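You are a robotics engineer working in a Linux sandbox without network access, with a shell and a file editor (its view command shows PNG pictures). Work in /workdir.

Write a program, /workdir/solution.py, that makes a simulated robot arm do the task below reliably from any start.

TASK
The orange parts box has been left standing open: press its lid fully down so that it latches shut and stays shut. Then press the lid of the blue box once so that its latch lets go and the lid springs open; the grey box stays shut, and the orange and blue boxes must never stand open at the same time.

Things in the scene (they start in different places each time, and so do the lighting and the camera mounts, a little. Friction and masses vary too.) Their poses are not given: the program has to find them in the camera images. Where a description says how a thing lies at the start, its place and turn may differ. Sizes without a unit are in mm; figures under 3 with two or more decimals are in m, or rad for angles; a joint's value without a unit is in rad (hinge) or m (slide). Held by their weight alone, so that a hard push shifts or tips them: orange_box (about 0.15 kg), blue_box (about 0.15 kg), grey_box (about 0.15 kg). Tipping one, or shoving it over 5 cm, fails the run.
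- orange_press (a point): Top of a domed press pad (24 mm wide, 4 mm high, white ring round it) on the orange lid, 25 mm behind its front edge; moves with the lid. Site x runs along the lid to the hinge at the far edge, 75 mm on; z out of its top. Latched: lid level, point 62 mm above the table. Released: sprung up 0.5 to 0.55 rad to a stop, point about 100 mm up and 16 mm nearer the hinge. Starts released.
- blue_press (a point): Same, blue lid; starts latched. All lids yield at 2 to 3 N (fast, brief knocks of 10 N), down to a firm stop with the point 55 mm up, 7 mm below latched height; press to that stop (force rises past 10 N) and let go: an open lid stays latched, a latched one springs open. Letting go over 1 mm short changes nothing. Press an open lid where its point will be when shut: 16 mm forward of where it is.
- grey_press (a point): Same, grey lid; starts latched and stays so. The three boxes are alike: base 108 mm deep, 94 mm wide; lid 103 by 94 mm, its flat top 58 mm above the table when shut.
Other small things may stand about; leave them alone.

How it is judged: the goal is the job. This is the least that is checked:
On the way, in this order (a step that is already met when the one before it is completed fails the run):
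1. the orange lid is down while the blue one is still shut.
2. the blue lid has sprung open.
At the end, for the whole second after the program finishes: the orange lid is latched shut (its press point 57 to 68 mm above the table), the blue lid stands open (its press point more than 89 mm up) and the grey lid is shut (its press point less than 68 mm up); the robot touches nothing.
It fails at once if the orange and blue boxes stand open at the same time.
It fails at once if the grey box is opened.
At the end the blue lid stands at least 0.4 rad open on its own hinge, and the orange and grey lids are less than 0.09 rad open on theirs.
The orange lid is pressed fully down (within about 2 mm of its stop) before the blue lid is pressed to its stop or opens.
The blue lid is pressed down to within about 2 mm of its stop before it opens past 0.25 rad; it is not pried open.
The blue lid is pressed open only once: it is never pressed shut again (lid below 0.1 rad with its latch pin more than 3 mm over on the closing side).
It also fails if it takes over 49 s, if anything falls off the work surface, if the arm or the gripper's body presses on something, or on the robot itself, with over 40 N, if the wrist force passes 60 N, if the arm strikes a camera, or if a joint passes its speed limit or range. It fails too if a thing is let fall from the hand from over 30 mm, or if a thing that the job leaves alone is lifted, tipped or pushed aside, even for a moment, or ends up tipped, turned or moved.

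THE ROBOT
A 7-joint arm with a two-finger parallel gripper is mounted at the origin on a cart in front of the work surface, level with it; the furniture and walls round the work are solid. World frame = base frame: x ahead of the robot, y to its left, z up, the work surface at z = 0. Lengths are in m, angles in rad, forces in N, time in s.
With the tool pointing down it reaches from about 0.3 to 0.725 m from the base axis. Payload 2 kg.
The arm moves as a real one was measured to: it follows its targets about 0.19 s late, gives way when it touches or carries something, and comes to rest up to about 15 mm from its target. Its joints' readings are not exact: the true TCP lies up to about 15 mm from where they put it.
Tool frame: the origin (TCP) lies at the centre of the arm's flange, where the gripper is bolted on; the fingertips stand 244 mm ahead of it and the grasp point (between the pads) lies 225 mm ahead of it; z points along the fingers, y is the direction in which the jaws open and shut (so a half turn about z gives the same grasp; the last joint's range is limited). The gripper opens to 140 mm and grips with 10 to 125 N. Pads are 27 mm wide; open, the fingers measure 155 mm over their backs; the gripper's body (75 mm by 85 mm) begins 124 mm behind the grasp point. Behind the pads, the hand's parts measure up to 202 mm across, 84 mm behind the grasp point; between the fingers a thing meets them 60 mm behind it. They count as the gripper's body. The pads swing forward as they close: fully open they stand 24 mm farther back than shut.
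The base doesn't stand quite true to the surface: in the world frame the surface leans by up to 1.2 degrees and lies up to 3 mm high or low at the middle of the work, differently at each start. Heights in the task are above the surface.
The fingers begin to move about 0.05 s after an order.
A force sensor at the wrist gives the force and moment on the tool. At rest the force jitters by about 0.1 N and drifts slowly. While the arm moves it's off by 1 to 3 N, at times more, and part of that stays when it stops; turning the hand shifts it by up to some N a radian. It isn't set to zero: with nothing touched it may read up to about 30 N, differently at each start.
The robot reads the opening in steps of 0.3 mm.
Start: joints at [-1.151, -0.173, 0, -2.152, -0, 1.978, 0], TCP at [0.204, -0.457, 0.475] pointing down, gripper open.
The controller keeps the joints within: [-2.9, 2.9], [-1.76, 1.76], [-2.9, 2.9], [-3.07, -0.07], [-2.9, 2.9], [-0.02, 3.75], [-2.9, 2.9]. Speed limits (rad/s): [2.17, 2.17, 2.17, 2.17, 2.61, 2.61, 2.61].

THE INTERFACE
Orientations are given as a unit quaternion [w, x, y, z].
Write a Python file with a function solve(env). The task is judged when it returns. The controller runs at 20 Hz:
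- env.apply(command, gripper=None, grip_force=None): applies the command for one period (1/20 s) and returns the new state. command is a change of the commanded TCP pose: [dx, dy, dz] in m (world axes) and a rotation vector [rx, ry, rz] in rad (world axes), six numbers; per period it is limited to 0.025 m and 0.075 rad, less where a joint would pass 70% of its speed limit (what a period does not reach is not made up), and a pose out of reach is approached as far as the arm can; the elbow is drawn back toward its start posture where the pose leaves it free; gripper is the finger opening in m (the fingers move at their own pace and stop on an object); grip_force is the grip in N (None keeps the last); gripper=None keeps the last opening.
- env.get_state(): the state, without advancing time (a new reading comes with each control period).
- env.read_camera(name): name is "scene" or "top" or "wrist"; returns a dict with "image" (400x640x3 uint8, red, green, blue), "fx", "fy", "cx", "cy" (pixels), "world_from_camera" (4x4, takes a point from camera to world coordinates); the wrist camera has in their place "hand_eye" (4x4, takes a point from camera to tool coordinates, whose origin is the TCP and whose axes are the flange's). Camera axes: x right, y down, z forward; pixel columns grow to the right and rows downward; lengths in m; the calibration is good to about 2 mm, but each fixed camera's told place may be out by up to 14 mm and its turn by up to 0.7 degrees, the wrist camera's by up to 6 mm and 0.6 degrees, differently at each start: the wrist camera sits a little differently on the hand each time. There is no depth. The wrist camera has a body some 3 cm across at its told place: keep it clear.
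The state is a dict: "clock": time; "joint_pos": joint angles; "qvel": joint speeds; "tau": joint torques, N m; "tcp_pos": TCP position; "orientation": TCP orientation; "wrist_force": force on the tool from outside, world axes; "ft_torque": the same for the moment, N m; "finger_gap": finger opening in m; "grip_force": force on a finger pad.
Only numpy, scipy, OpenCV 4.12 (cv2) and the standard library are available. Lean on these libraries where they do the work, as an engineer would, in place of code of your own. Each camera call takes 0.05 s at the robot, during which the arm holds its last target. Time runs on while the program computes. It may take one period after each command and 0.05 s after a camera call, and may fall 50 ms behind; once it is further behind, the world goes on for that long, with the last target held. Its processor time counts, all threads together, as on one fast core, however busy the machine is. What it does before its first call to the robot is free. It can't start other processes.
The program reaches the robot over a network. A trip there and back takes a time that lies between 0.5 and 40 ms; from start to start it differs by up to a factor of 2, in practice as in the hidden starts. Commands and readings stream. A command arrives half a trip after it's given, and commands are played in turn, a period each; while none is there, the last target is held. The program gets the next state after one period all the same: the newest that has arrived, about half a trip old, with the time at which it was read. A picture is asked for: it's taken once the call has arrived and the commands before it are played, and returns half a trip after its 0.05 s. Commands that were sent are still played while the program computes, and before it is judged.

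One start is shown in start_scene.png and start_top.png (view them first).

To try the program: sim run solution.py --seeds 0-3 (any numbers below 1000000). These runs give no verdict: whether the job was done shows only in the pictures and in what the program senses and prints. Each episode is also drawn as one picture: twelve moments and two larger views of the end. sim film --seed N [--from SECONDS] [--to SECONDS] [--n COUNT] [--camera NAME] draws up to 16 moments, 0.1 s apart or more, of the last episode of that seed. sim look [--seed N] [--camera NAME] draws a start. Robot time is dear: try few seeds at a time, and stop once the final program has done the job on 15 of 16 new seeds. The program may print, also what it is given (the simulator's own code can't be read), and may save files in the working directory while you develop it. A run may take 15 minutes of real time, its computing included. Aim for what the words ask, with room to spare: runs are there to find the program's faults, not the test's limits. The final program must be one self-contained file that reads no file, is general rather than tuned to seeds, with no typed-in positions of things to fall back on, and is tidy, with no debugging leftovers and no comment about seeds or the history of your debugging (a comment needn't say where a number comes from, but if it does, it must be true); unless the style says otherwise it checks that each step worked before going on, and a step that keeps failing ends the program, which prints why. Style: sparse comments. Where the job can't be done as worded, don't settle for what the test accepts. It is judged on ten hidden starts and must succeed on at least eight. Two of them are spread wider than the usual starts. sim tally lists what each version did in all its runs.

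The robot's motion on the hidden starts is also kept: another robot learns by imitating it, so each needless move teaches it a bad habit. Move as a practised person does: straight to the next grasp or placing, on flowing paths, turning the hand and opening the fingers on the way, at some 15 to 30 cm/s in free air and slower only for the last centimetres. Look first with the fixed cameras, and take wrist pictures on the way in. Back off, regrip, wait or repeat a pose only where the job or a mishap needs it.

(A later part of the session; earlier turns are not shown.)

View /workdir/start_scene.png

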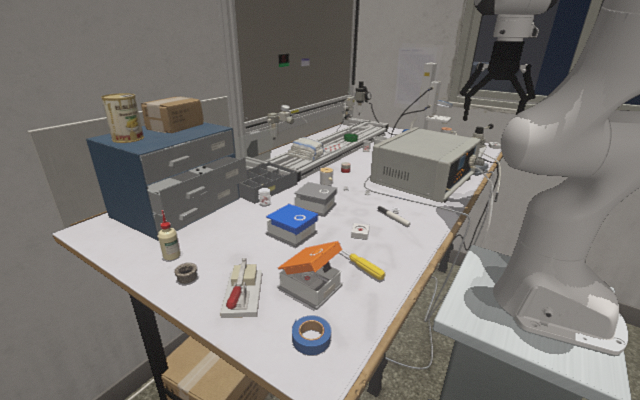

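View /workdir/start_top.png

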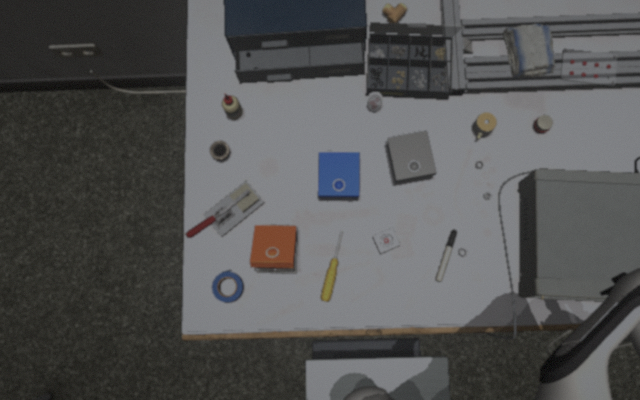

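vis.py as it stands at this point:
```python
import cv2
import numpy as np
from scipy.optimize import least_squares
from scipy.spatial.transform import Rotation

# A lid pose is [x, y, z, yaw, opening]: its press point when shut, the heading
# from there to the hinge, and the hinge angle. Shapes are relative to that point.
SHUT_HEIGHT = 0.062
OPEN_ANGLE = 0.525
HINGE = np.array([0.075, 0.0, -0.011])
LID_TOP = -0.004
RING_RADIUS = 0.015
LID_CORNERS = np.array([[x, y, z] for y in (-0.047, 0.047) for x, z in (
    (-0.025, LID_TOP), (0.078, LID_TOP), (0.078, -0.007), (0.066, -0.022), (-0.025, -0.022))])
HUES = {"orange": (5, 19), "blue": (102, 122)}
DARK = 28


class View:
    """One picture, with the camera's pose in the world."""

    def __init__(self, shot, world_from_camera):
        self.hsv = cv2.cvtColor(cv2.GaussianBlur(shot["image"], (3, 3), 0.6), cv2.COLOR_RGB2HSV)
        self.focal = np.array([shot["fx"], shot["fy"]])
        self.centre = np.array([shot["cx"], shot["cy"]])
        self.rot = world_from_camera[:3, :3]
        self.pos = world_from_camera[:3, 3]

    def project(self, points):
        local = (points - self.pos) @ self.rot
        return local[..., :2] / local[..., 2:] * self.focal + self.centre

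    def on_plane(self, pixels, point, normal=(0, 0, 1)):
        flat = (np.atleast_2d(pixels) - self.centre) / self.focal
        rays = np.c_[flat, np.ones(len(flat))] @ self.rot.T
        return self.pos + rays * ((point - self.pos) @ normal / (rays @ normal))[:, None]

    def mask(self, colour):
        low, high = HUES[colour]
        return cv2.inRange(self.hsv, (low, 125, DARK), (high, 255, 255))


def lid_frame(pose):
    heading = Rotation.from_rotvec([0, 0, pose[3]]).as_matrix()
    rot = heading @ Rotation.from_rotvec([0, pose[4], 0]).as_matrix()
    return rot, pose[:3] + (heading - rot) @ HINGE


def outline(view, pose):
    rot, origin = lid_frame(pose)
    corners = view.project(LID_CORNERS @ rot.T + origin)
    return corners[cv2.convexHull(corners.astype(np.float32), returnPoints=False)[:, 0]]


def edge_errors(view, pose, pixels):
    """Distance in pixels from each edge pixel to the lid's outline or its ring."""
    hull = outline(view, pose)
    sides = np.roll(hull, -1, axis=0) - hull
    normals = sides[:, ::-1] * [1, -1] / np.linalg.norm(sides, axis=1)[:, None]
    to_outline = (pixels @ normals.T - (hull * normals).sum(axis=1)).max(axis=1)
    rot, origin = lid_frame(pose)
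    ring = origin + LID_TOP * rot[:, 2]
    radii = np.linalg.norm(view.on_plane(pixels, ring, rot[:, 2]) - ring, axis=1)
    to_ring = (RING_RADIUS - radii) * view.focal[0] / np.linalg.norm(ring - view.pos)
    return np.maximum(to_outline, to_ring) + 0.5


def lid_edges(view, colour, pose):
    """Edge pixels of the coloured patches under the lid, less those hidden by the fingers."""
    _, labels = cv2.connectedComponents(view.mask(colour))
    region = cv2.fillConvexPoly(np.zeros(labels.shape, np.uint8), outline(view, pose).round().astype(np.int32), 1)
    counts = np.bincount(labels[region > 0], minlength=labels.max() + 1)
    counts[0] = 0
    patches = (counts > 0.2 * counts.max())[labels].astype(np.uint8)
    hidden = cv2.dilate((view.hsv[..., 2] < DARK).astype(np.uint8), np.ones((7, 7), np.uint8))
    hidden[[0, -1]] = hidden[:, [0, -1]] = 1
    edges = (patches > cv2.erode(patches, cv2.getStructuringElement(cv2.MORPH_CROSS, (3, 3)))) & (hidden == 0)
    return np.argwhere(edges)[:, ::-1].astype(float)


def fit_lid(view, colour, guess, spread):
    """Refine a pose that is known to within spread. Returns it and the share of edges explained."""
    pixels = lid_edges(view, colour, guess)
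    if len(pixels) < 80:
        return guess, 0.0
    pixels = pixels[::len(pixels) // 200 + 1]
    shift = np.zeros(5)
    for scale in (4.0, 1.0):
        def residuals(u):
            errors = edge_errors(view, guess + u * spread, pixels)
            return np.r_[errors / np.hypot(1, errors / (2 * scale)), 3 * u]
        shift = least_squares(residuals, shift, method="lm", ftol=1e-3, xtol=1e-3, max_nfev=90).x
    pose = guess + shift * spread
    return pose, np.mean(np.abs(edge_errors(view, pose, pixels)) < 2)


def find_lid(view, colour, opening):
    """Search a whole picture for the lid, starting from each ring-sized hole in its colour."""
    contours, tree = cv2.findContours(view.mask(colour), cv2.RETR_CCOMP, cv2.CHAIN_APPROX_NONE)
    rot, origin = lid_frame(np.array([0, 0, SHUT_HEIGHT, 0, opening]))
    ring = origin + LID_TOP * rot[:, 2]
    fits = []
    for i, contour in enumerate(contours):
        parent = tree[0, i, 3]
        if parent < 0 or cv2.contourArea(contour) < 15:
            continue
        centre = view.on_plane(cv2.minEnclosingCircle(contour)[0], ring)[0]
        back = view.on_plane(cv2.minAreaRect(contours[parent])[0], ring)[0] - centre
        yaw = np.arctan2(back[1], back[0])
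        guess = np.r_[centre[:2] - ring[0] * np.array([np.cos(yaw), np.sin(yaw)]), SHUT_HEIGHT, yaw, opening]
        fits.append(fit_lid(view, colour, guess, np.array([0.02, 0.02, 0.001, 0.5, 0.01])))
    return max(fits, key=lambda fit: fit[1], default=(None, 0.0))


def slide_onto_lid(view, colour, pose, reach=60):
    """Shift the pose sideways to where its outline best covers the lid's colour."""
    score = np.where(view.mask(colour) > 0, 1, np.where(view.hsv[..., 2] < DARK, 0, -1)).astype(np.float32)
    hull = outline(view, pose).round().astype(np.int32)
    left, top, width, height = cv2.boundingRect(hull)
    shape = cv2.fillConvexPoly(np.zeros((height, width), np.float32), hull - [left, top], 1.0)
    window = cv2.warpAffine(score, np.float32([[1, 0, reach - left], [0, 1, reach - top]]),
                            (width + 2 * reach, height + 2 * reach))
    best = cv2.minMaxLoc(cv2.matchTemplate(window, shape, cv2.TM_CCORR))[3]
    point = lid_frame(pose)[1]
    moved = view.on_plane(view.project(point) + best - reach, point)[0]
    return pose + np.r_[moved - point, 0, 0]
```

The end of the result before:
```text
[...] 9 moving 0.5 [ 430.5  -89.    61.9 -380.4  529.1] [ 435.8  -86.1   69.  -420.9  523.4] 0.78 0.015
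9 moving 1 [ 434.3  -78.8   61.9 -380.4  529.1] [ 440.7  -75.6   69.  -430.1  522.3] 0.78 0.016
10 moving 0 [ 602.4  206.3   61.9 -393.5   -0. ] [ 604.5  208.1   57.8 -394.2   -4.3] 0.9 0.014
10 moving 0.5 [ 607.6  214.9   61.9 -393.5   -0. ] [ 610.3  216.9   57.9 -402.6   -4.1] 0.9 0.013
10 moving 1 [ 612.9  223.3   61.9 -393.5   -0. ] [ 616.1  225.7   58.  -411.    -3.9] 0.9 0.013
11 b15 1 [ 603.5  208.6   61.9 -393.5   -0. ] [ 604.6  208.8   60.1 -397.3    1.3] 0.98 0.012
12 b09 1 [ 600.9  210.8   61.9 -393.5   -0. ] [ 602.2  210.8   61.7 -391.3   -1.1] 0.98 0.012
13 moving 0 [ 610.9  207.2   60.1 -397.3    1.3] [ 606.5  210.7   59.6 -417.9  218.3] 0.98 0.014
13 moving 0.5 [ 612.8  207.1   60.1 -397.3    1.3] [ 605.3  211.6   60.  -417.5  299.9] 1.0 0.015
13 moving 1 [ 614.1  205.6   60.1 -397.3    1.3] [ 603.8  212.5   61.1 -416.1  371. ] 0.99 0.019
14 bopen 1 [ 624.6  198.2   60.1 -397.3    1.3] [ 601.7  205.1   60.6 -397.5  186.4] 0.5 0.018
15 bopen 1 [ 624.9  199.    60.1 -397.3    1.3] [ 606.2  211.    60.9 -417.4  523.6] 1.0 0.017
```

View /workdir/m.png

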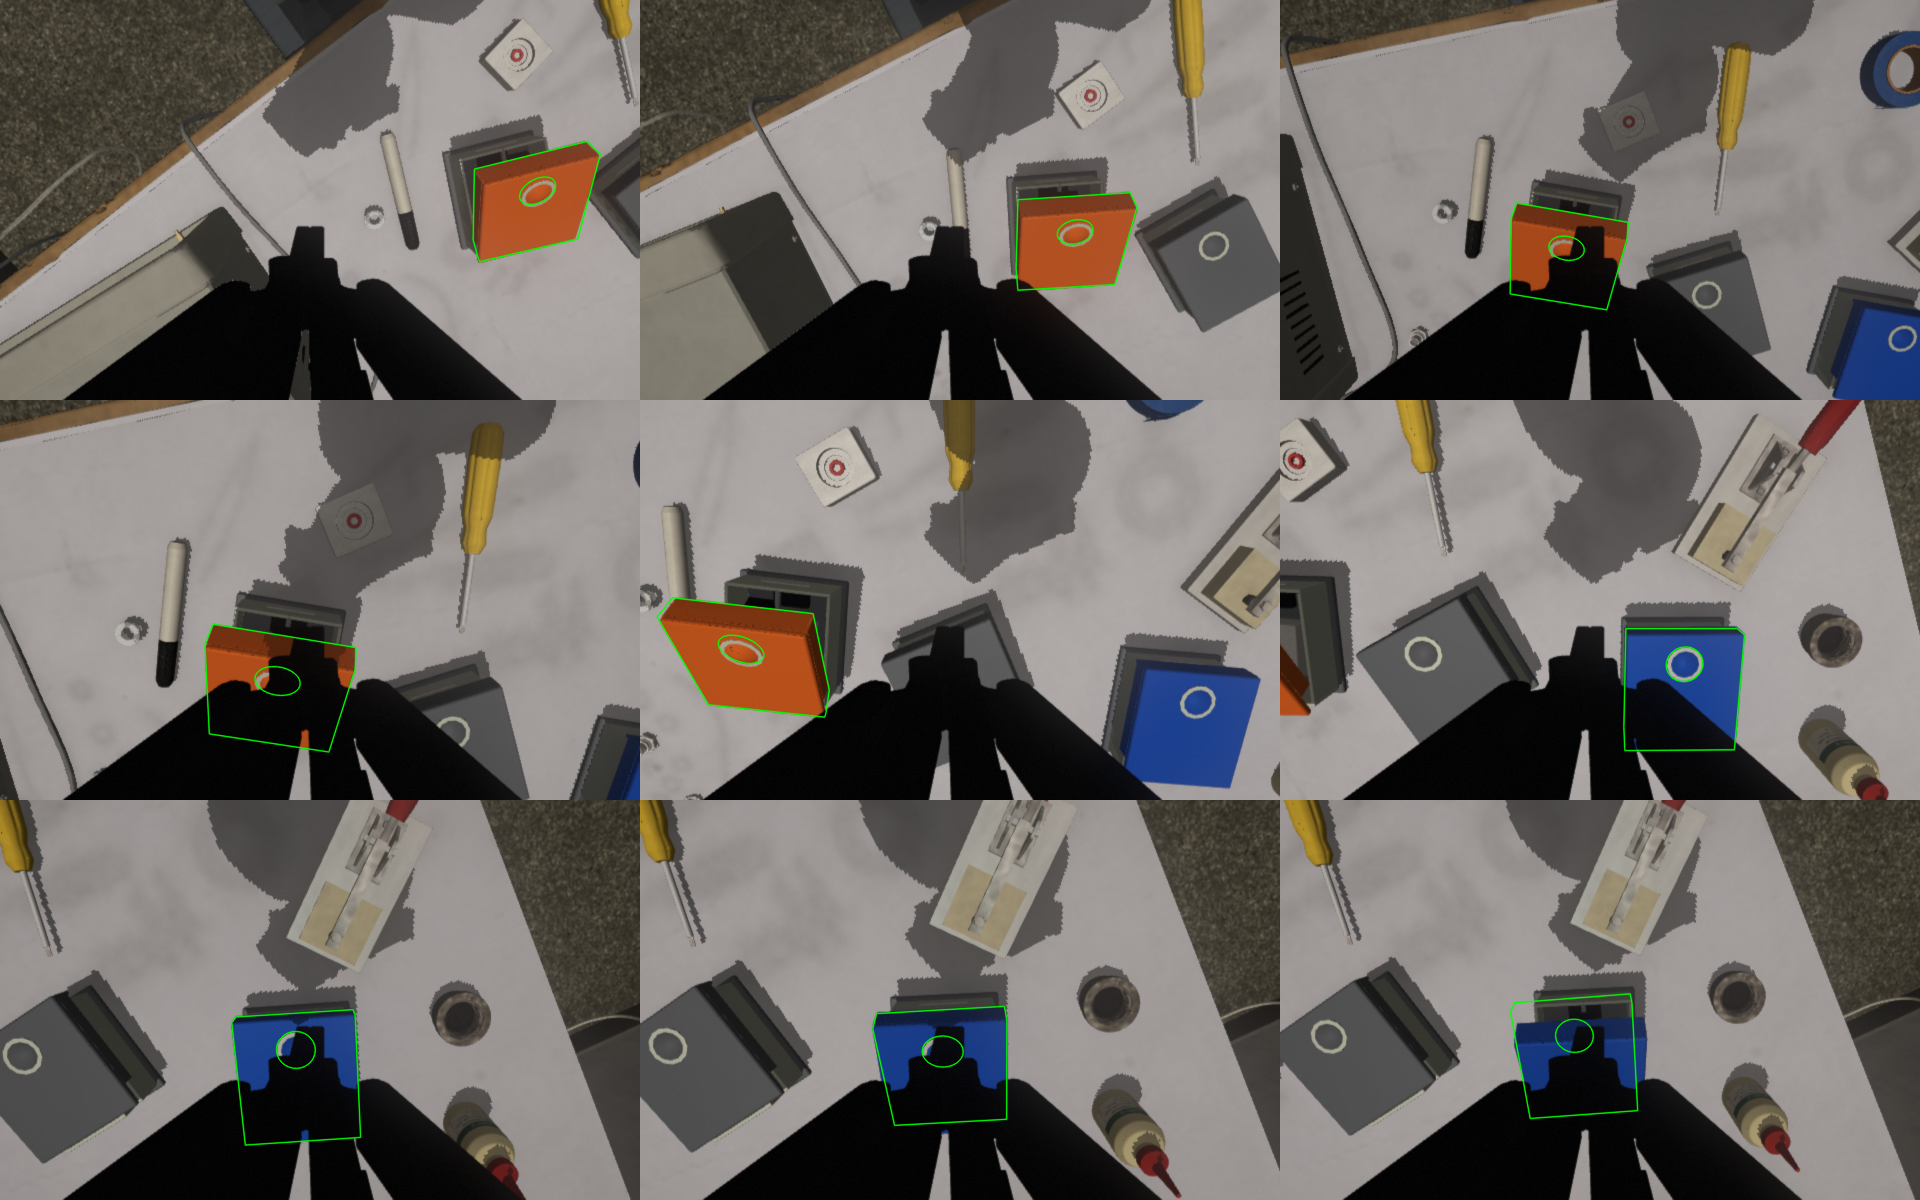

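```bash
cd /workdir; cat > t2.py <<'E'
import pickle,glob,vis
from vis import *
np.set_printoptions(precision=1,suppress=True,linewidth=200)
d=pickle.load(open(sorted(glob.glob('d/q*'))[-1],'rb'))
def T(a,b,w):
    M=np.eye(4);M[:3,3]=a['tcp_pos']*(1-w)+b['tcp_pos']*w
    M[:3,:3]=Rotation.from_quat(a['orientation']*(1-w)+b['orientation']*w,scalar_first=True).as_matrix();return M
P={'orange':np.array([.415,-.09,.062,-.38,.525]),'blue':np.array([.604,.208,.06,-.39,0])}
S=[]
for i,col in((0,'orange'),(1,'orange'),(2,'orange'),(3,'orange'),(9,'orange'),(9,'blue'),(10,'blue'),(11,'blue')):
    tag,a,b,c,n=d['pics'][i];v=View(c,T(a,b,.2)@c['hand_eye'])
    p,q=fit_lid(v,col,slide_onto_lid(v,col,P[col]),np.array([.03,.03,.01,.1,.02]));S.append((v,p,lid_edges(v,col,p)))
def res(x):
    sk,xs,rr,fr,pl=x[:5]
    vis.LID_CORNERS=np.array([[X,y,z] for y in(-.047,.047) for X,z in((fr,-.004),(fr+.103,-.004),(fr+.103,pl),(xs,sk),(fr,sk))]);vis.RING_RADIUS=rr
    return np.concatenate([np.r_[edge_errors(v,np.r_[x[5+4*k:9+4*k],p[4]],e)] for k,(v,p,e) in enumerate(S)])
x=least_squares(res,np.r_[-.02,.066,.014,-.025,-.007,np.concatenate([p[:4] for v,p,e in S])],loss='cauchy',x_scale=.001).x
print(x[:5]*1e3);print(x[5:].reshape(-1,4)*1e3);print(np.percentile(abs(res(x)),[50,90,99]))
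im=d['pics'][10][3]['image'];cv2.imwrite('m.png',cv2.resize(im[200:330,260:480,::-1],None,fx=6,fy=6,interpolation=cv2.INTER_NEAREST))
print(im[222:234,292:328].max(2))
E
python3 t2.py
```

View /workdir/m.png

```text
[-25.5  58.7  14.7 -26.3  -4. ]
[[ 417.   -88.5   52.  -390.6]
 [ 417.5  -91.3   57.4 -392.3]
 [ 418.8  -91.4   61.6 -384.2]
 [ 419.3  -91.6   65.5 -381.5]
 [ 436.7  -98.3   61.4 -413.3]
 [ 613.2  215.4   51.3 -396.2]
 [ 608.9  211.1   56.2 -394.5]
 [ 606.   208.9   59.9 -396.1]]
[0.4 1.4 4.9]
[[177 176 177 176 175 175 175 175 174 174 174 174 173 173 173 173 172 172 172 172 172 174 173 174 173 175 174 173 173 174 174 174 175 175 174 174]
 [176 176 176 176 175 175 175 176 175 174 175 174 173 172 173 173 175 172 173 173 173 174 174 174 175 175 174 174 174 173 174 175 174 175 175 174]
 [176 177 175 176 175 175 173 173 173 173 173 172 172 172 172 172 173 173 172 174 173 172 174 173 172 173 172 172 172 172 173 174 175 174 174 175]
 [175 176 177 177 174 164 156 155 154 154 154 154 154 155 153 155 161 171 171 161 155 154 154 154 154 154 153 154 153 153 163 172 174 175 175 174]
 [176 176 176 174 159 119  89  84  83  85  84  84  83  83  82  87 114 150 150 117  88  85  85  84  84  84  85  83  84  87 115 150 171 174 174 175]
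 [174 174 176 170 122  57  34  32  33  34  35  34  33  35  33  34  47  80  80  48  34  35  35  36  35  34  36  36  36  36  47  91 155 173 174 174]
 [175 175 176 166  76  30  24  24  24  26  25  24  24  27  26  27  28  33  31  29  27  26  27  26  27  27  26  28  28  28  29  50 128 170 174 174]
 [175 175 173 156  60  27  25  23  25  25  24  25  24  26  25  25  26  25  26  27  27  27  26  28  28  27  26  27  28  27  28  45 124 169 175 173]
 [175 176 170 125  48  24  24  25  26  25  24  26  24  25  26  24  25  25  25  25  25  26  27  26  25  26  27  28  28  27  27  47 125 168 174 174]
 [177 176 169  95  37  23  23  24  24  25  23  23  26  24  26  25  25  25  26  26  26  25  25  24  26  27  26  27  27  27  27  46 124 168 174 174]
 [176 175 167  75  28  25  23  23  23  23  22  24  25  24  24  24  26  26  24  26  25  26  25  25  24  26  26  25  25  25  27  44 126 167 174 175]
 [177 174 158  62  24  23  22  23  23  24  24  23  25  25  24  24  25  23  23  26  25  25  26  24  26  26  24  26  25  25  27  44 126 167 174 174]]
```

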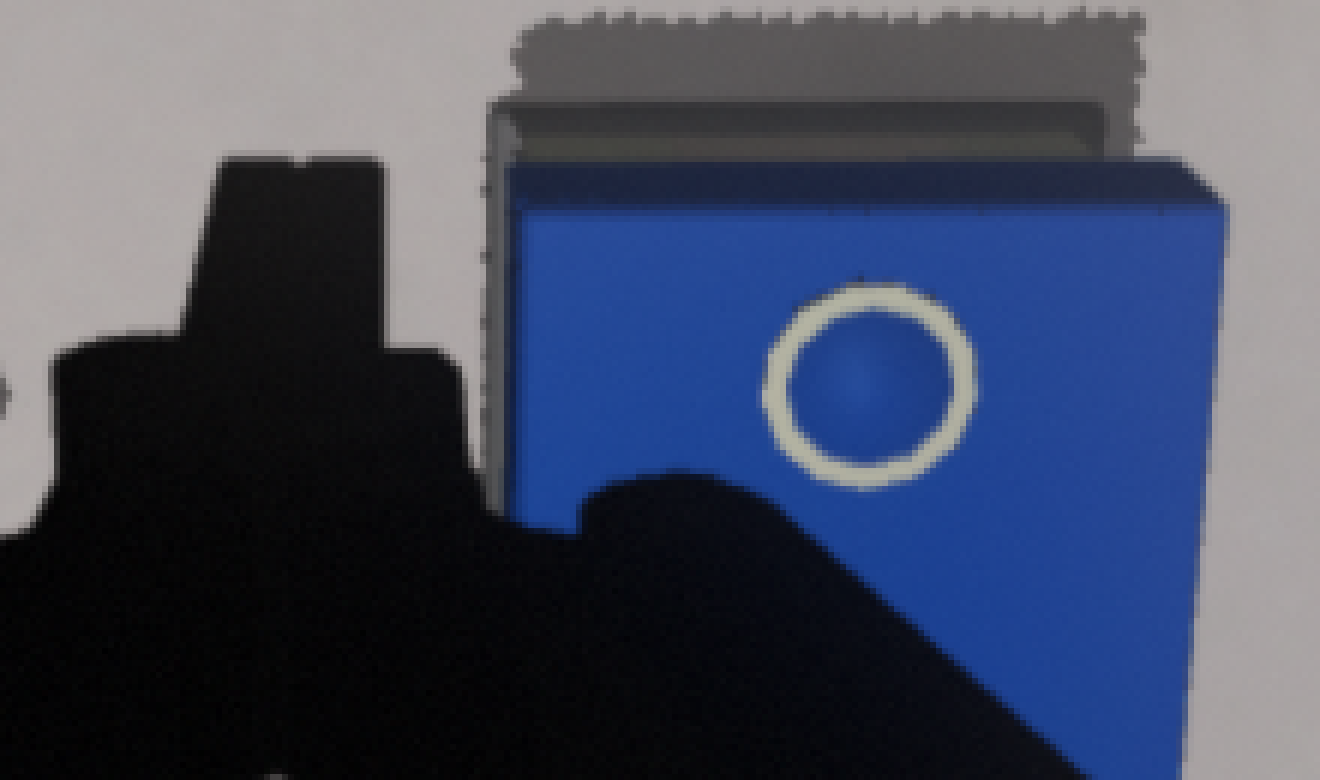

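```bash
cd /workdir; cat > solution.py <<'E'
"""Latch the orange box, then pop the blue one open, pressing with the shut fingertips."""
from collections import deque

import cv2
import numpy as np
from scipy.optimize import least_squares
from scipy.spatial.transform import Rotation

# A lid pose is [x, y, z, yaw, opening]: its press point when shut, the heading
# from there to the hinge, and the hinge angle. Shapes are relative to that point.
SHUT_HEIGHT = 0.062
OPEN_ANGLE = 0.525
STOP_DEPTH = 0.007
OPEN_EDGE_RISE = 0.047
HINGE = np.array([0.075, 0.0, -0.011])
LID_TOP = -0.004
RING_RADIUS, RING_WIDTH = 0.013, 0.003
LID_CORNERS = np.array([[x, y, z] for y in (-0.047, 0.047) for x, z in (
    (-0.025, LID_TOP), (0.078, LID_TOP), (0.078, -0.006), (0.064, -0.022), (-0.025, -0.022))])

HUES = {"orange": (4, 19), "blue": (102, 124)}
DARK = 40
GOOD_FIT = 0.6

DT = 0.05
LAG_STEPS = 5
TIP = 0.244
TIP_EDGE = np.array([-0.0135, 0.0, TIP])
TRAVEL_SPEED, SWING_SPEED, PRESS_SPEED = 0.25, 0.08, 0.05
SPEED_UP, SLOW_DOWN = 0.6, 0.2
CORNER = 0.07
HOVER = 0.10
STOP_FORCE, FORCE_LIMIT = 13.0, 30.0
TRIES = 3


class Failure(Exception):
    pass


class View:
    """One picture, with the camera's pose in the world."""

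    def __init__(self, shot, world_from_camera):
        self.hsv = cv2.cvtColor(cv2.GaussianBlur(shot["image"], (3, 3), 0.6), cv2.COLOR_RGB2HSV)
        self.focal = np.array([shot["fx"], shot["fy"]])
        self.centre = np.array([shot["cx"], shot["cy"]])
        self.rot = world_from_camera[:3, :3]
        self.pos = world_from_camera[:3, 3]

    def project(self, points):
        local = (points - self.pos) @ self.rot
        return local[..., :2] / local[..., 2:] * self.focal + self.centre

    def on_plane(self, pixels, point, normal=(0, 0, 1)):
        flat = (np.atleast_2d(pixels) - self.centre) / self.focal
        rays = np.c_[flat, np.ones(len(flat))] @ self.rot.T
        return self.pos + rays * ((point - self.pos) @ normal / (rays @ normal))[:, None]

    def mask(self, colour, saturation=95):
        low, high = HUES[colour]
        return cv2.inRange(self.hsv, (low, saturation, DARK), (high, 255, 255))


def lid_frame(pose):
    heading = Rotation.from_rotvec([0, 0, pose[3]]).as_matrix()
    rot = heading @ Rotation.from_rotvec([0, pose[4], 0]).as_matrix()
    return rot, pose[:3] + (heading - rot) @ HINGE


def outline(view, pose):
    rot, origin = lid_frame(pose)
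    corners = view.project(LID_CORNERS @ rot.T + origin)
    return corners[cv2.convexHull(corners.astype(np.float32), returnPoints=False)[:, 0]]


def edge_errors(view, pose, pixels):
    """Signed distance, in pixels, from each edge pixel to the lid's outline or its ring."""
    hull = outline(view, pose)
    sides = np.roll(hull, -1, axis=0) - hull
    normals = sides[:, ::-1] * [1, -1] / np.linalg.norm(sides, axis=1)[:, None]
    to_outline = (pixels @ normals.T - (hull * normals).sum(axis=1)).max(axis=1)
    rot, origin = lid_frame(pose)
    ring = origin + LID_TOP * rot[:, 2]
    radii = np.linalg.norm(view.on_plane(pixels, ring, rot[:, 2]) - ring, axis=1)
    scale = view.focal[0] / np.linalg.norm(ring - view.pos)
    to_ring = (RING_WIDTH / 2 - np.abs(radii - RING_RADIUS)) * scale
    return np.maximum(to_outline, to_ring) + 0.5


def lid_edges(view, mask, poses):
    """Edge pixels of the mask round the given poses, less those made by the dark fingers."""
    hull = cv2.convexHull(np.vstack([outline(view, pose) for pose in poses]).astype(np.int32))
    margin = 0.015 * view.focal[0] / np.linalg.norm(poses[0][:3] - view.pos)
    region = cv2.fillConvexPoly(np.zeros_like(mask), hull, 1)
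    cv2.polylines(region, [hull], True, 1, int(2 * margin))
    hidden = cv2.dilate((view.hsv[..., 2] < DARK).astype(np.uint8), np.ones((7, 7), np.uint8))
    inner = cv2.erode(mask, cv2.getStructuringElement(cv2.MORPH_CROSS, (3, 3)))
    pixels = np.argwhere((mask > inner) & (region > hidden))[:, ::-1].astype(float)
    return pixels[::len(pixels) // 250 + 1]


def fit_lid(view, pixels, guess, spread):
    """Refine a pose known to within spread. Returns it and the share of edges it explains."""
    if len(pixels) < 60:
        return guess, 0.0

    def residuals(shift, tolerance):
        errors = edge_errors(view, guess + shift * spread, pixels)
        return np.r_[errors / np.hypot(1, errors / tolerance), 3 * shift]

    shift = np.zeros(5)
    for tolerance in (8.0, 2.0):
        shift = least_squares(residuals, shift, args=(tolerance,), method="lm",
                              ftol=1e-3, xtol=1e-3, max_nfev=60).x
    pose = guess + shift * spread
    return pose, np.mean(np.abs(edge_errors(view, pose, pixels)) < 2)


def find_lid(view, colour, opening):
    """Search a whole picture for a lid, taking each hole in its colour for the white ring."""
    rot, origin = lid_frame(np.array([0, 0, SHUT_HEIGHT, 0, opening]))
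    ring = origin + LID_TOP * rot[:, 2]
    best, best_share = None, GOOD_FIT
    for saturation in (140, 120, 160, 100, 180):
        mask = view.mask(colour, saturation)
        contours, tree = cv2.findContours(mask, cv2.RETR_CCOMP, cv2.CHAIN_APPROX_NONE)
        for i, contour in enumerate(contours):
            parent = tree[0, i, 3]
            if parent < 0 or cv2.contourArea(contour) < 30:
                continue
            centre = view.on_plane(cv2.minEnclosingCircle(contour)[0], ring)[0]
            back = view.on_plane(cv2.minAreaRect(contours[parent])[0], ring)[0] - centre
            if np.linalg.norm(back) < 0.008:
                continue
            point = centre - ring[0] * back / np.linalg.norm(back)
            guess = np.r_[point[:2], SHUT_HEIGHT, np.arctan2(back[1], back[0]), opening]
            pose, share = fit_lid(view, lid_edges(view, mask, [guess]), guess, [0.02, 0.02, 0.001, 0.5, 0.01])
            if share > best_share:
                best, best_share = pose, share
        if best_share > 0.85:
            break
    return best


def relocate_lid(view, colour, pose, reach=75):
    """Slide the lid's outline onto its colour, then refine. Returns None if it does not fit."""
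    mask = view.mask(colour)
    score = np.where(mask > 0, 1, np.where(view.hsv[..., 2] < DARK, 0, -1)).astype(np.float32)
    hull = outline(view, pose).round().astype(np.int32)
    left, top, width, height = cv2.boundingRect(hull)
    if max(width, height) > max(mask.shape):
        return None
    shape = cv2.fillConvexPoly(np.zeros((height, width), np.float32), hull - [left, top], 1.0)
    window = cv2.warpAffine(score, np.float32([[1, 0, reach - left], [0, 1, reach - top]]),
                            (width + 2 * reach, height + 2 * reach))
    peak = cv2.minMaxLoc(cv2.matchTemplate(window, shape, cv2.TM_CCORR))[3]
    point = lid_frame(pose)[1]
    moved = view.on_plane(view.project(point) + peak - reach, point)[0]
    guess = pose + np.r_[moved - point, 0, 0]
    pose, share = fit_lid(view, lid_edges(view, mask, [guess]), guess, [0.03, 0.03, 0.006, 0.06, 0.015])
    return pose if share > GOOD_FIT else None


def measure_opening(view, colour, pose):
    """The hinge angle of a lid whose box has been located, or None if it cannot be made out."""
    guesses = [np.r_[pose[:4], opening] for opening in (0.0, 0.3, OPEN_ANGLE)]
    pixels = lid_edges(view, view.mask(colour), guesses)
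    fits = [fit_lid(view, pixels, guess, [0.004, 0.004, 0.002, 0.03, 0.4]) for guess in guesses]
    pose, share = max(fits, key=lambda fit: fit[1])
    return pose[4] if share > GOOD_FIT else None


def fingertip_offset(view, brightness):
    """Correction to the wrist camera's place, from where it sees the shut fingertips.

    The view is posed in tool coordinates. Returns None if the tips do not stand out.
    """
    left, top = view.project(TIP_EDGE).astype(int) - [40, 28]
    dark = brightness[top:top + 60, left:left + 80] < DARK + 10
    dark = cv2.morphologyEx(dark.astype(np.uint8), cv2.MORPH_OPEN, np.ones((5, 15), np.uint8))
    rows = np.flatnonzero(dark.any(axis=1))
    if len(rows) < 6 or rows[0] == 0:
        return None
    columns = np.flatnonzero(dark[rows[2]])
    if not 20 < np.ptp(columns) < 36:
        return None
    return TIP_EDGE - view.on_plane([left + columns.mean(), top + rows[0] - 0.5], TIP_EDGE)[0]


def plan_route(points, end_speed):
    """Positions, one per period, along straight legs joined by rounded corners."""
    path = [points[0]]
    u = np.linspace(0, 1, 20)[:, None]
    for before, corner, after in zip(points, points[1:], points[2:]):
        ends = []
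        for other in (before, after):
            length = max(np.linalg.norm(other - corner), 1e-6)
            share = 0.75 if other is points[0] or other is points[-1] else 0.5
            ends.append(corner + (other - corner) * min(CORNER / length, share))
        path.extend((1 - u) ** 2 * ends[0] + 2 * u * (1 - u) * corner + u ** 2 * ends[1])
    path = np.array(path + [points[-1]])
    lengths = np.r_[0, np.cumsum(np.linalg.norm(np.diff(path, axis=0), axis=1))]
    travelled, speed, marks = 0.0, 0.0, []
    while not marks or travelled < lengths[-1]:
        braking = np.sqrt(end_speed ** 2 + 2 * SLOW_DOWN * (lengths[-1] - travelled))
        speed = min(speed + SPEED_UP * DT, TRAVEL_SPEED, braking)
        travelled += speed * DT
        marks.append(travelled)
    return np.column_stack([np.interp(marks, lengths, axis) for axis in path.T])


def tool_pose(state):
    pose = np.eye(4)
    pose[:3, :3] = Rotation.from_quat(state["orientation"], scalar_first=True).as_matrix()
    pose[:3, 3] = state["tcp_pos"]
    return pose


class Arm:
    """Steers the fingertips, as [x, y, z, yaw], with the tool pointing down."""

    def __init__(self, env):
        self.env = env
        self.state = env.get_state()
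        pose = tool_pose(self.state)
        self.target = np.r_[pose[:3, 3] - [0, 0, TIP], np.arctan2(pose[1, 0], pose[0, 0])]
        self.sent = self.target.copy()
        self.trim = np.zeros(4)
        self.past_targets = deque([self.target] * (LAG_STEPS + 1), LAG_STEPS + 1)
        self.forces = deque(maxlen=8)
        self.brightness = 0
        self.camera_offset = np.zeros(3)

    @property
    def tip(self):
        return (tool_pose(self.state) @ [0, 0, TIP, 1])[:3]

    def step(self, target, trim=False):
        """One period. With trim, the arm's steady sideways error is worked off as well."""
        earlier, delayed = self.past_targets[0], self.past_targets[1]
        if trim and np.linalg.norm((delayed - earlier)[:2]) < 0.04 * DT:
            self.trim[:2] = np.clip(self.trim[:2] + 0.12 * (delayed - np.r_[self.tip, 0])[:2], -0.015, 0.015)
        change = target + self.trim - self.sent
        change[:3] /= max(1, np.linalg.norm(change[:3]) / 0.02)
        change[3] = np.clip(change[3], -0.06, 0.06)
        self.state = self.env.apply([*change[:3], 0, 0, change[3]], gripper=0.0, grip_force=40)
        self.sent += change
        self.target = target
        self.past_targets.append(target)
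        self.forces.append(self.state["wrist_force"][2])

    def move(self, *points):
        for point in plan_route([self.target[:3], *points], 0.02):
            self.step(np.r_[point, self.target[3]])

    def wait(self, seconds):
        for _ in range(round(seconds / DT)):
            self.step(self.target)

    def look(self):
        before = self.env.get_state()
        shot = self.env.read_camera("wrist")
        after = self.state = self.env.get_state()
        # The picture is taken at the beginning of the call's 0.05 s.
        late = 1 - DT / max(after["clock"] - before["clock"], DT)
        start, end = tool_pose(before), tool_pose(after)
        tool = start + late * (end - start)
        view = View(shot, np.array(shot["hand_eye"]))
        if after["finger_gap"] < 0.002:
            # Only the fingers stay dark from picture to picture.
            self.brightness = np.maximum(self.brightness, view.hsv[..., 2])
            offset = fingertip_offset(view, self.brightness)
            if offset is not None:
                self.camera_offset = offset
        view.pos = tool[:3, :3] @ (view.pos + self.camera_offset) + tool[:3, 3]
        view.rot = tool[:3, :3] @ view.rot
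        return view


class Lid:
    def __init__(self, colour, opening, view):
        self.colour = colour
        self.pose = find_lid(view, colour, opening)
        self.seen_close = False

    @property
    def entry_height(self):
        """Where the fingertips slow down, a little above the lid."""
        return self.pose[2] + 0.012 + OPEN_EDGE_RISE * self.pose[4] / OPEN_ANGLE

    def relocate(self, view):
        pose = relocate_lid(view, self.colour, self.pose)
        if pose is not None:
            self.pose = pose
        return pose is not None


def find_lids(env):
    for camera in ("top", "top", "scene"):
        shot = env.read_camera(camera)
        view = View(shot, np.array(shot["world_from_camera"]))
        lids = Lid("orange", OPEN_ANGLE, view), Lid("blue", 0.0, view)
        if all(lid.pose is not None for lid in lids):
            return lids
    raise Failure("the fixed cameras do not show both lids")


def check_opening(arm, lid):
    """Whether the lid is seen to be open; None if the picture does not tell."""
    opening = measure_opening(arm.look(), lid.colour, lid.pose)
    return None if opening is None else opening > 0.15


def approach(arm, lid, look_distances, leaving=None):
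    """Travel to just above the lid, aiming by wrist pictures taken on the way.

    When lifting off another lid, that one is checked in passing; the result is
    False, and the move is broken off, unless it is seen to be shut.
    """
    start, goal = arm.target.copy(), lid.pose[:4].copy()
    height = max(start[2], goal[2] + HOVER)
    corners = [np.r_[start[:2], height]] if leaving else []
    route = plan_route([start[:3], *corners, np.r_[goal[:2], height], np.r_[goal[:2], lid.entry_height]],
                       SWING_SPEED if lid.pose[4] > 0.15 else PRESS_SPEED)
    remaining = np.linalg.norm(route[:, :2] - goal[:2], axis=1)
    progress = 1 - remaining / max(remaining[0], 1e-6)
    turn = (goal[3] - start[3] + np.pi) % (2 * np.pi) - np.pi
    looks = list(look_distances)
    shift, pull = np.zeros(4), np.zeros(4)
    lid.seen_close = False
    for point, done in zip(route, progress):
        pull += 0.45 * (lid.pose[:4] - goal - pull)
        shift += 0.45 * (pull - shift)
        arm.step(np.r_[point, start[3] + done * turn] + shift, trim=done > 0.9)
        if leaving:
            if arm.tip[2] > leaving.pose[2] + 0.8 * HOVER:
                if check_opening(arm, leaving) is not False:
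                    return False
                leaving = None
        elif looks and np.linalg.norm(arm.tip[:2] - lid.pose[:2]) < looks[0]:
            looks.pop(0)
            lid.seen_close = lid.relocate(arm.look()) and not looks
    return leaving is None


def settle_over(arm, lid):
    """After a mishap: come to rest above the lid and find it afresh, open or shut."""
    for attempt in range(TRIES):
        height = lid.pose[2] + HOVER + 0.03 * attempt
        back = 0.025 * attempt * np.array([np.cos(lid.pose[3]), np.sin(lid.pose[3])])
        arm.move(np.r_[arm.target[:2], height], np.r_[lid.pose[:2] + back, height])
        arm.wait(0.6)
        view = arm.look()
        opening = measure_opening(view, lid.colour, lid.pose)
        if opening is not None:
            lid.pose[4] = OPEN_ANGLE if opening > 0.15 else 0.0
        if lid.relocate(view):
            return
    raise Failure(f"the wrist camera cannot make out the {lid.colour} lid")


def press(arm, lid):
    """Push the lid down until the force shows its stop. Returns whether the stop was felt."""
    stop = lid.pose[2] - STOP_DEPTH
    rest = np.median(arm.forces)
    heights = deque([np.inf] * 3, 3)
    speed = SWING_SPEED if lid.pose[4] > 0.15 else PRESS_SPEED
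    while arm.tip[2] > stop - 0.02 and arm.target[2] > stop - 0.07:
        target = arm.target.copy()
        aim = lid.pose[:2] - target[:2]
        target[:2] += 0.3 * aim
        if target[2] < stop + 0.015:
            speed = max(speed - 0.01, PRESS_SPEED)
        if np.linalg.norm(aim) < 0.006:
            target[2] -= speed * DT
        arm.step(target, trim=arm.tip[2] > lid.entry_height - 0.015)
        heights.append(arm.tip[2])
        force = min(arm.forces[-1], arm.forces[-2]) - rest
        if force > FORCE_LIMIT or (force > STOP_FORCE and heights[0] - heights[-1] < 0.001):
            return abs(arm.tip[2] - stop) < 0.02
    return False


def aim_and_press(arm, lid):
    if not lid.seen_close:
        settle_over(arm, lid)
        approach(arm, lid, ())
    return press(arm, lid)


def shut_orange(arm, orange, blue):
    """Latch the orange lid; ends just above the blue one."""
    seen_from_afar = orange.pose.copy(), blue.pose.copy()
    approach(arm, orange, (0.17, 0.025))
    for _ in range(TRIES):
        pressed = aim_and_press(arm, orange)
        # The fixed camera's error is much the same for both boxes.
        blue.pose[:3] = seen_from_afar[1][:3] + orange.pose[:3] - seen_from_afar[0][:3]
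        if pressed and approach(arm, blue, (0.04,), leaving=orange):
            return
        settle_over(arm, orange)
        if orange.pose[4] < 0.15:
            approach(arm, blue, (0.04,))
            return
        approach(arm, orange, ())
        orange.seen_close = True
    raise Failure("the orange lid does not latch")


def open_blue(arm, blue):
    for _ in range(TRIES):
        aim_and_press(arm, blue)
        arm.move(np.r_[arm.target[:2], blue.pose[2] + HOVER])
        if check_opening(arm, blue):
            return
        settle_over(arm, blue)
        if blue.pose[4] > 0.15:
            return
        approach(arm, blue, ())
        blue.seen_close = True
    raise Failure("the blue lid does not spring open")


def solve(env):
    cv2.setNumThreads(1)
    arm = Arm(env)
    try:
        orange, blue = find_lids(env)
        shut_orange(arm, orange, blue)
        open_blue(arm, blue)
        print("done: orange latched, blue open")
    except Failure as failure:
        print("stopped:", failure)
        arm.move(np.r_[arm.target[:2], max(arm.target[2], SHUT_HEIGHT + HOVER)])
E
cat > wrap.py <<'E'

import pickle,time as _t
np.set_printoptions(precision=1,suppress=True,linewidth=200)
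_solve=solve; LOG=dict(steps=[],pics=[],fits=[])
def _w(name,show):
    f=globals()[name]
    def g(*a,**k):
        t=_t.process_time(); r=f(*a,**k); show(a,r,round((_t.process_time()-t)*1e3)); return r
    globals()[name]=g
def _k(x): return None if x is None else np.asarray(x)*1e3
_f=fit_lid
def fit_lid(view,pixels,guess,spread):
    r=_f(view,pixels,guess,spread); LOG['fits'].append((len(LOG['pics'])-1,view.rot,view.pos,r,pixels)); return r
def _q(n): return [(round(float(f[3][1]),2),round(float(f[3][0][4]),2)) for f in LOG['fits'][-n:]]
_w('find_lid',lambda a,r,t:print('find',a[1],_k(r),_q(1),t,'ms'))
_w('relocate_lid',lambda a,r,t:print('reloc',a[1],_k(r),_q(1),t,'ms'))
_w('measure_opening',lambda a,r,t:print('opening',a[1],_k(r),_q(3),t,'ms',_k(max(LOG['fits'][-3:],key=lambda f:f[3][1])[3][0]-a[2])[:4]))
_w('fingertip_offset',lambda a,r,t:LOG.setdefault('tip',[]).append(_k(r)))
_w('press',lambda a,r,t:print('PRESS',a[1].colour,r,'t',a[0].state['clock'],'tip-stop',_k(a[0].tip-a[1].pose[:3]+[0,0,.007]),'trim',_k(a[0].trim)))
_w('settle_over',lambda a,r,t:print('!!!! SETTLE'))
class Env:
    def __init__(s,e): s.e=e
    def get_state(s): return s.e.get_state()
    def apply(s,c,**k):
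        r=s.e.apply(c,**k); LOG['steps'].append((c,r)); return r
    def read_camera(s,n):
        a=s.e.get_state(); r=s.e.read_camera(n); LOG['pics'].append((n,a,s.e.get_state(),r)); return r
def solve(env):
    try: _solve(Env(env))
    finally:
        print('tips',*LOG.get('tip',[]),'end',env.get_state()['clock'])
        LOG['end']=[env.read_camera(n) for n in('scene','top')]
        pickle.dump(LOG,open(f'/workdir/d/r{_t.time_ns()}.pkl','wb'))
E
for s in $(seq 10 39); do sim look --seed $s --camera top >/dev/null; done
cat > t3.py <<'E'
import pickle,glob,time
from solution import *
d=pickle.load(open(sorted(glob.glob('d/p*'))[0],'rb'))['top']
ims=[]
for i in list(range(1,7))+list(range(9,39)):
    im=cv2.imread(f'pics/look_{i}.png')[...,::-1].copy();d['image']=im
    v=View(d,d['world_from_camera']);t=time.time()
    for c,a in(('orange',OPEN_ANGLE),('blue',0)):
        p=find_lid(v,c,a)
        if p is None: print(i,c,'none');continue
        print(i,c,p.round(2),end=' ')
        cv2.polylines(im,[(outline(v,p)*16).astype(np.int32)],True,(0,255,0),1,cv2.LINE_AA,4)
        o=lid_frame(p)[1];cv2.circle(im,v.project(o).round().astype(int),1,(255,255,0))
    print(round(time.time()-t,3));ims.append(im[70:320,190:500])
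cv2.imwrite('m.png',np.vstack([np.hstack(ims[i:i+6]) for i in range(0,36,6)])[...,::-1])
E
python3 t3.py
```

View /workdir/m.png

```text
1 orange [ 0.4  -0.06  0.06 -0.37  0.53] 1 blue [ 0.58  0.24  0.06 -0.39 -0.  ] 0.022
2 orange [ 0.43  0.19  0.06 -0.21  0.53] 2 blue [ 0.57  0.15  0.06 -0.19 -0.  ] 0.047
3 orange [0.51 0.04 0.06 0.15 0.53] 3 blue [ 0.55 -0.09  0.06 -0.17 -0.  ] 0.037
4 orange [ 0.52  0.21  0.06 -0.12  0.53] 4 blue [ 0.45  0.08  0.06  0.03 -0.  ] 0.043
5 orange [ 0.52 -0.14  0.06 -0.3   0.53] 5 blue [ 0.53  0.21  0.06 -0.4  -0.  ] 0.061
6 orange [ 0.6  -0.14  0.06 -0.05  0.53] 6 blue [ 0.58  0.21  0.06 -0.42 -0.  ] 0.062
9 orange none
9 blue [ 0.51  0.02  0.06 -0.14 -0.  ] 0.037
10 orange [0.36 0.19 0.06 0.17 0.53] 10 blue [ 0.55 -0.12  0.06 -0.21 -0.  ] 0.03
11 orange [ 0.46 -0.14  0.06  0.13  0.53] 11 blue [0.62 0.16 0.06 0.13 0.  ] 0.094
12 orange [ 0.62 -0.1   0.06 -0.36  0.53] 12 blue [ 0.55  0.06  0.06 -0.36 -0.  ] 0.028
13 orange none
13 blue [ 0.38 -0.06  0.06  0.39 -0.  ] 0.01
14 orange [ 0.56  0.24  0.06 -0.36  0.53] 14 blue [ 0.5  -0.13  0.06  0.31 -0.  ] 0.06
15 orange [ 0.56 -0.16  0.06 -0.05  0.53] 15 blue [ 0.58 -0.01  0.06  0.2   0.  ] 0.074
16 orange [0.48 0.14 0.06 0.23 0.53] 16 blue [ 0.53 -0.12  0.06  0.02 -0.  ] 0.05
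17 orange none
17 blue [ 0.51  0.2   0.06 -0.12 -0.  ] 0.048
18 orange [ 0.4  -0.03  0.06 -0.17  0.53] 18 blue [ 0.46  0.21  0.06 -0.11 -0.  ] 0.083
19 orange none
19 blue [ 0.47 -0.12  0.06  0.36 -0.  ] 0.027
20 orange none
20 blue [ 0.54  0.2   0.06 -0.42 -0.  ] 0.042
21 orange [ 0.47 -0.14  0.06  0.25  0.53] 21 blue [0.58 0.22 0.06 0.27 0.  ] 0.099
22 orange [0.57 0.24 0.06 0.09 0.53] 22 blue [ 0.58  0.06  0.06 -0.01 -0.  ] 0.039
23 orange [0.49 0.16 0.06 0.3  0.53] 23 blue [ 0.57  0.02  0.06 -0.54  0.  ] 0.032
24 orange [ 0.47 -0.08  0.06  0.09  0.53] 24 blue [ 0.56  0.06  0.06  0.43 -0.  ] 0.075
25 orange [ 0.52  0.03  0.06 -0.33  0.53] 25 blue [ 0.44 -0.08  0.06 -0.29 -0.  ] 0.095
26 orange [ 0.42  0.2   0.06 -0.14  0.53] 26 blue [ 0.59  0.17  0.06 -0.35 -0.  ] 0.076
27 orange none
27 blue [ 0.4  -0.02  0.06  0.48 -0.  ] 0.01
28 orange [ 0.55  0.25  0.06 -0.35  0.53] 28 blue [ 0.46  0.06  0.06  0.33 -0.  ] 0.079
29 orange [ 0.42 -0.08  0.06 -0.3   0.53] 29 blue [ 0.58  0.21  0.06  0.   -0.  ] 0.077
30 orange [ 0.53 -0.09  0.06  0.42  0.53] 30 blue [ 0.52  0.07  0.06  0.02 -0.  ] 0.073
31 orange [ 0.56  0.1   0.06 -0.31  0.53] 31 blue [ 0.52 -0.14  0.06  0.3  -0.  ] 0.037
32 orange [ 0.38 -0.08  0.06  0.17  0.53] 32 blue [ 0.54 -0.03  0.06 -0.27  0.  ] 0.064
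33 orange [ 0.56  0.07  0.06 -0.25  0.53] 33 blue [ 0.57  0.21  0.06  0.35 -0.  ] 0.056
34 orange [ 0.47 -0.1   0.06 -0.11  0.53] 34 blue [ 0.55  0.17  0.06 -0.31 -0.  ] 0.074
35 orange none
35 blue [ 0.46  0.13  0.06 -0.28 -0.  ] 0.035
36 orange none
36 blue [ 0.51  0.09  0.06 -0.25 -0.  ] 0.038
37 orange [ 0.55  0.1   0.06 -0.26  0.53] 37 blue [ 0.4  -0.02  0.06 -0.12 -0.  ] 0.041
38 orange none
38 blue [ 0.51  0.19  0.06 -0.09 -0.  ] 0.021
```

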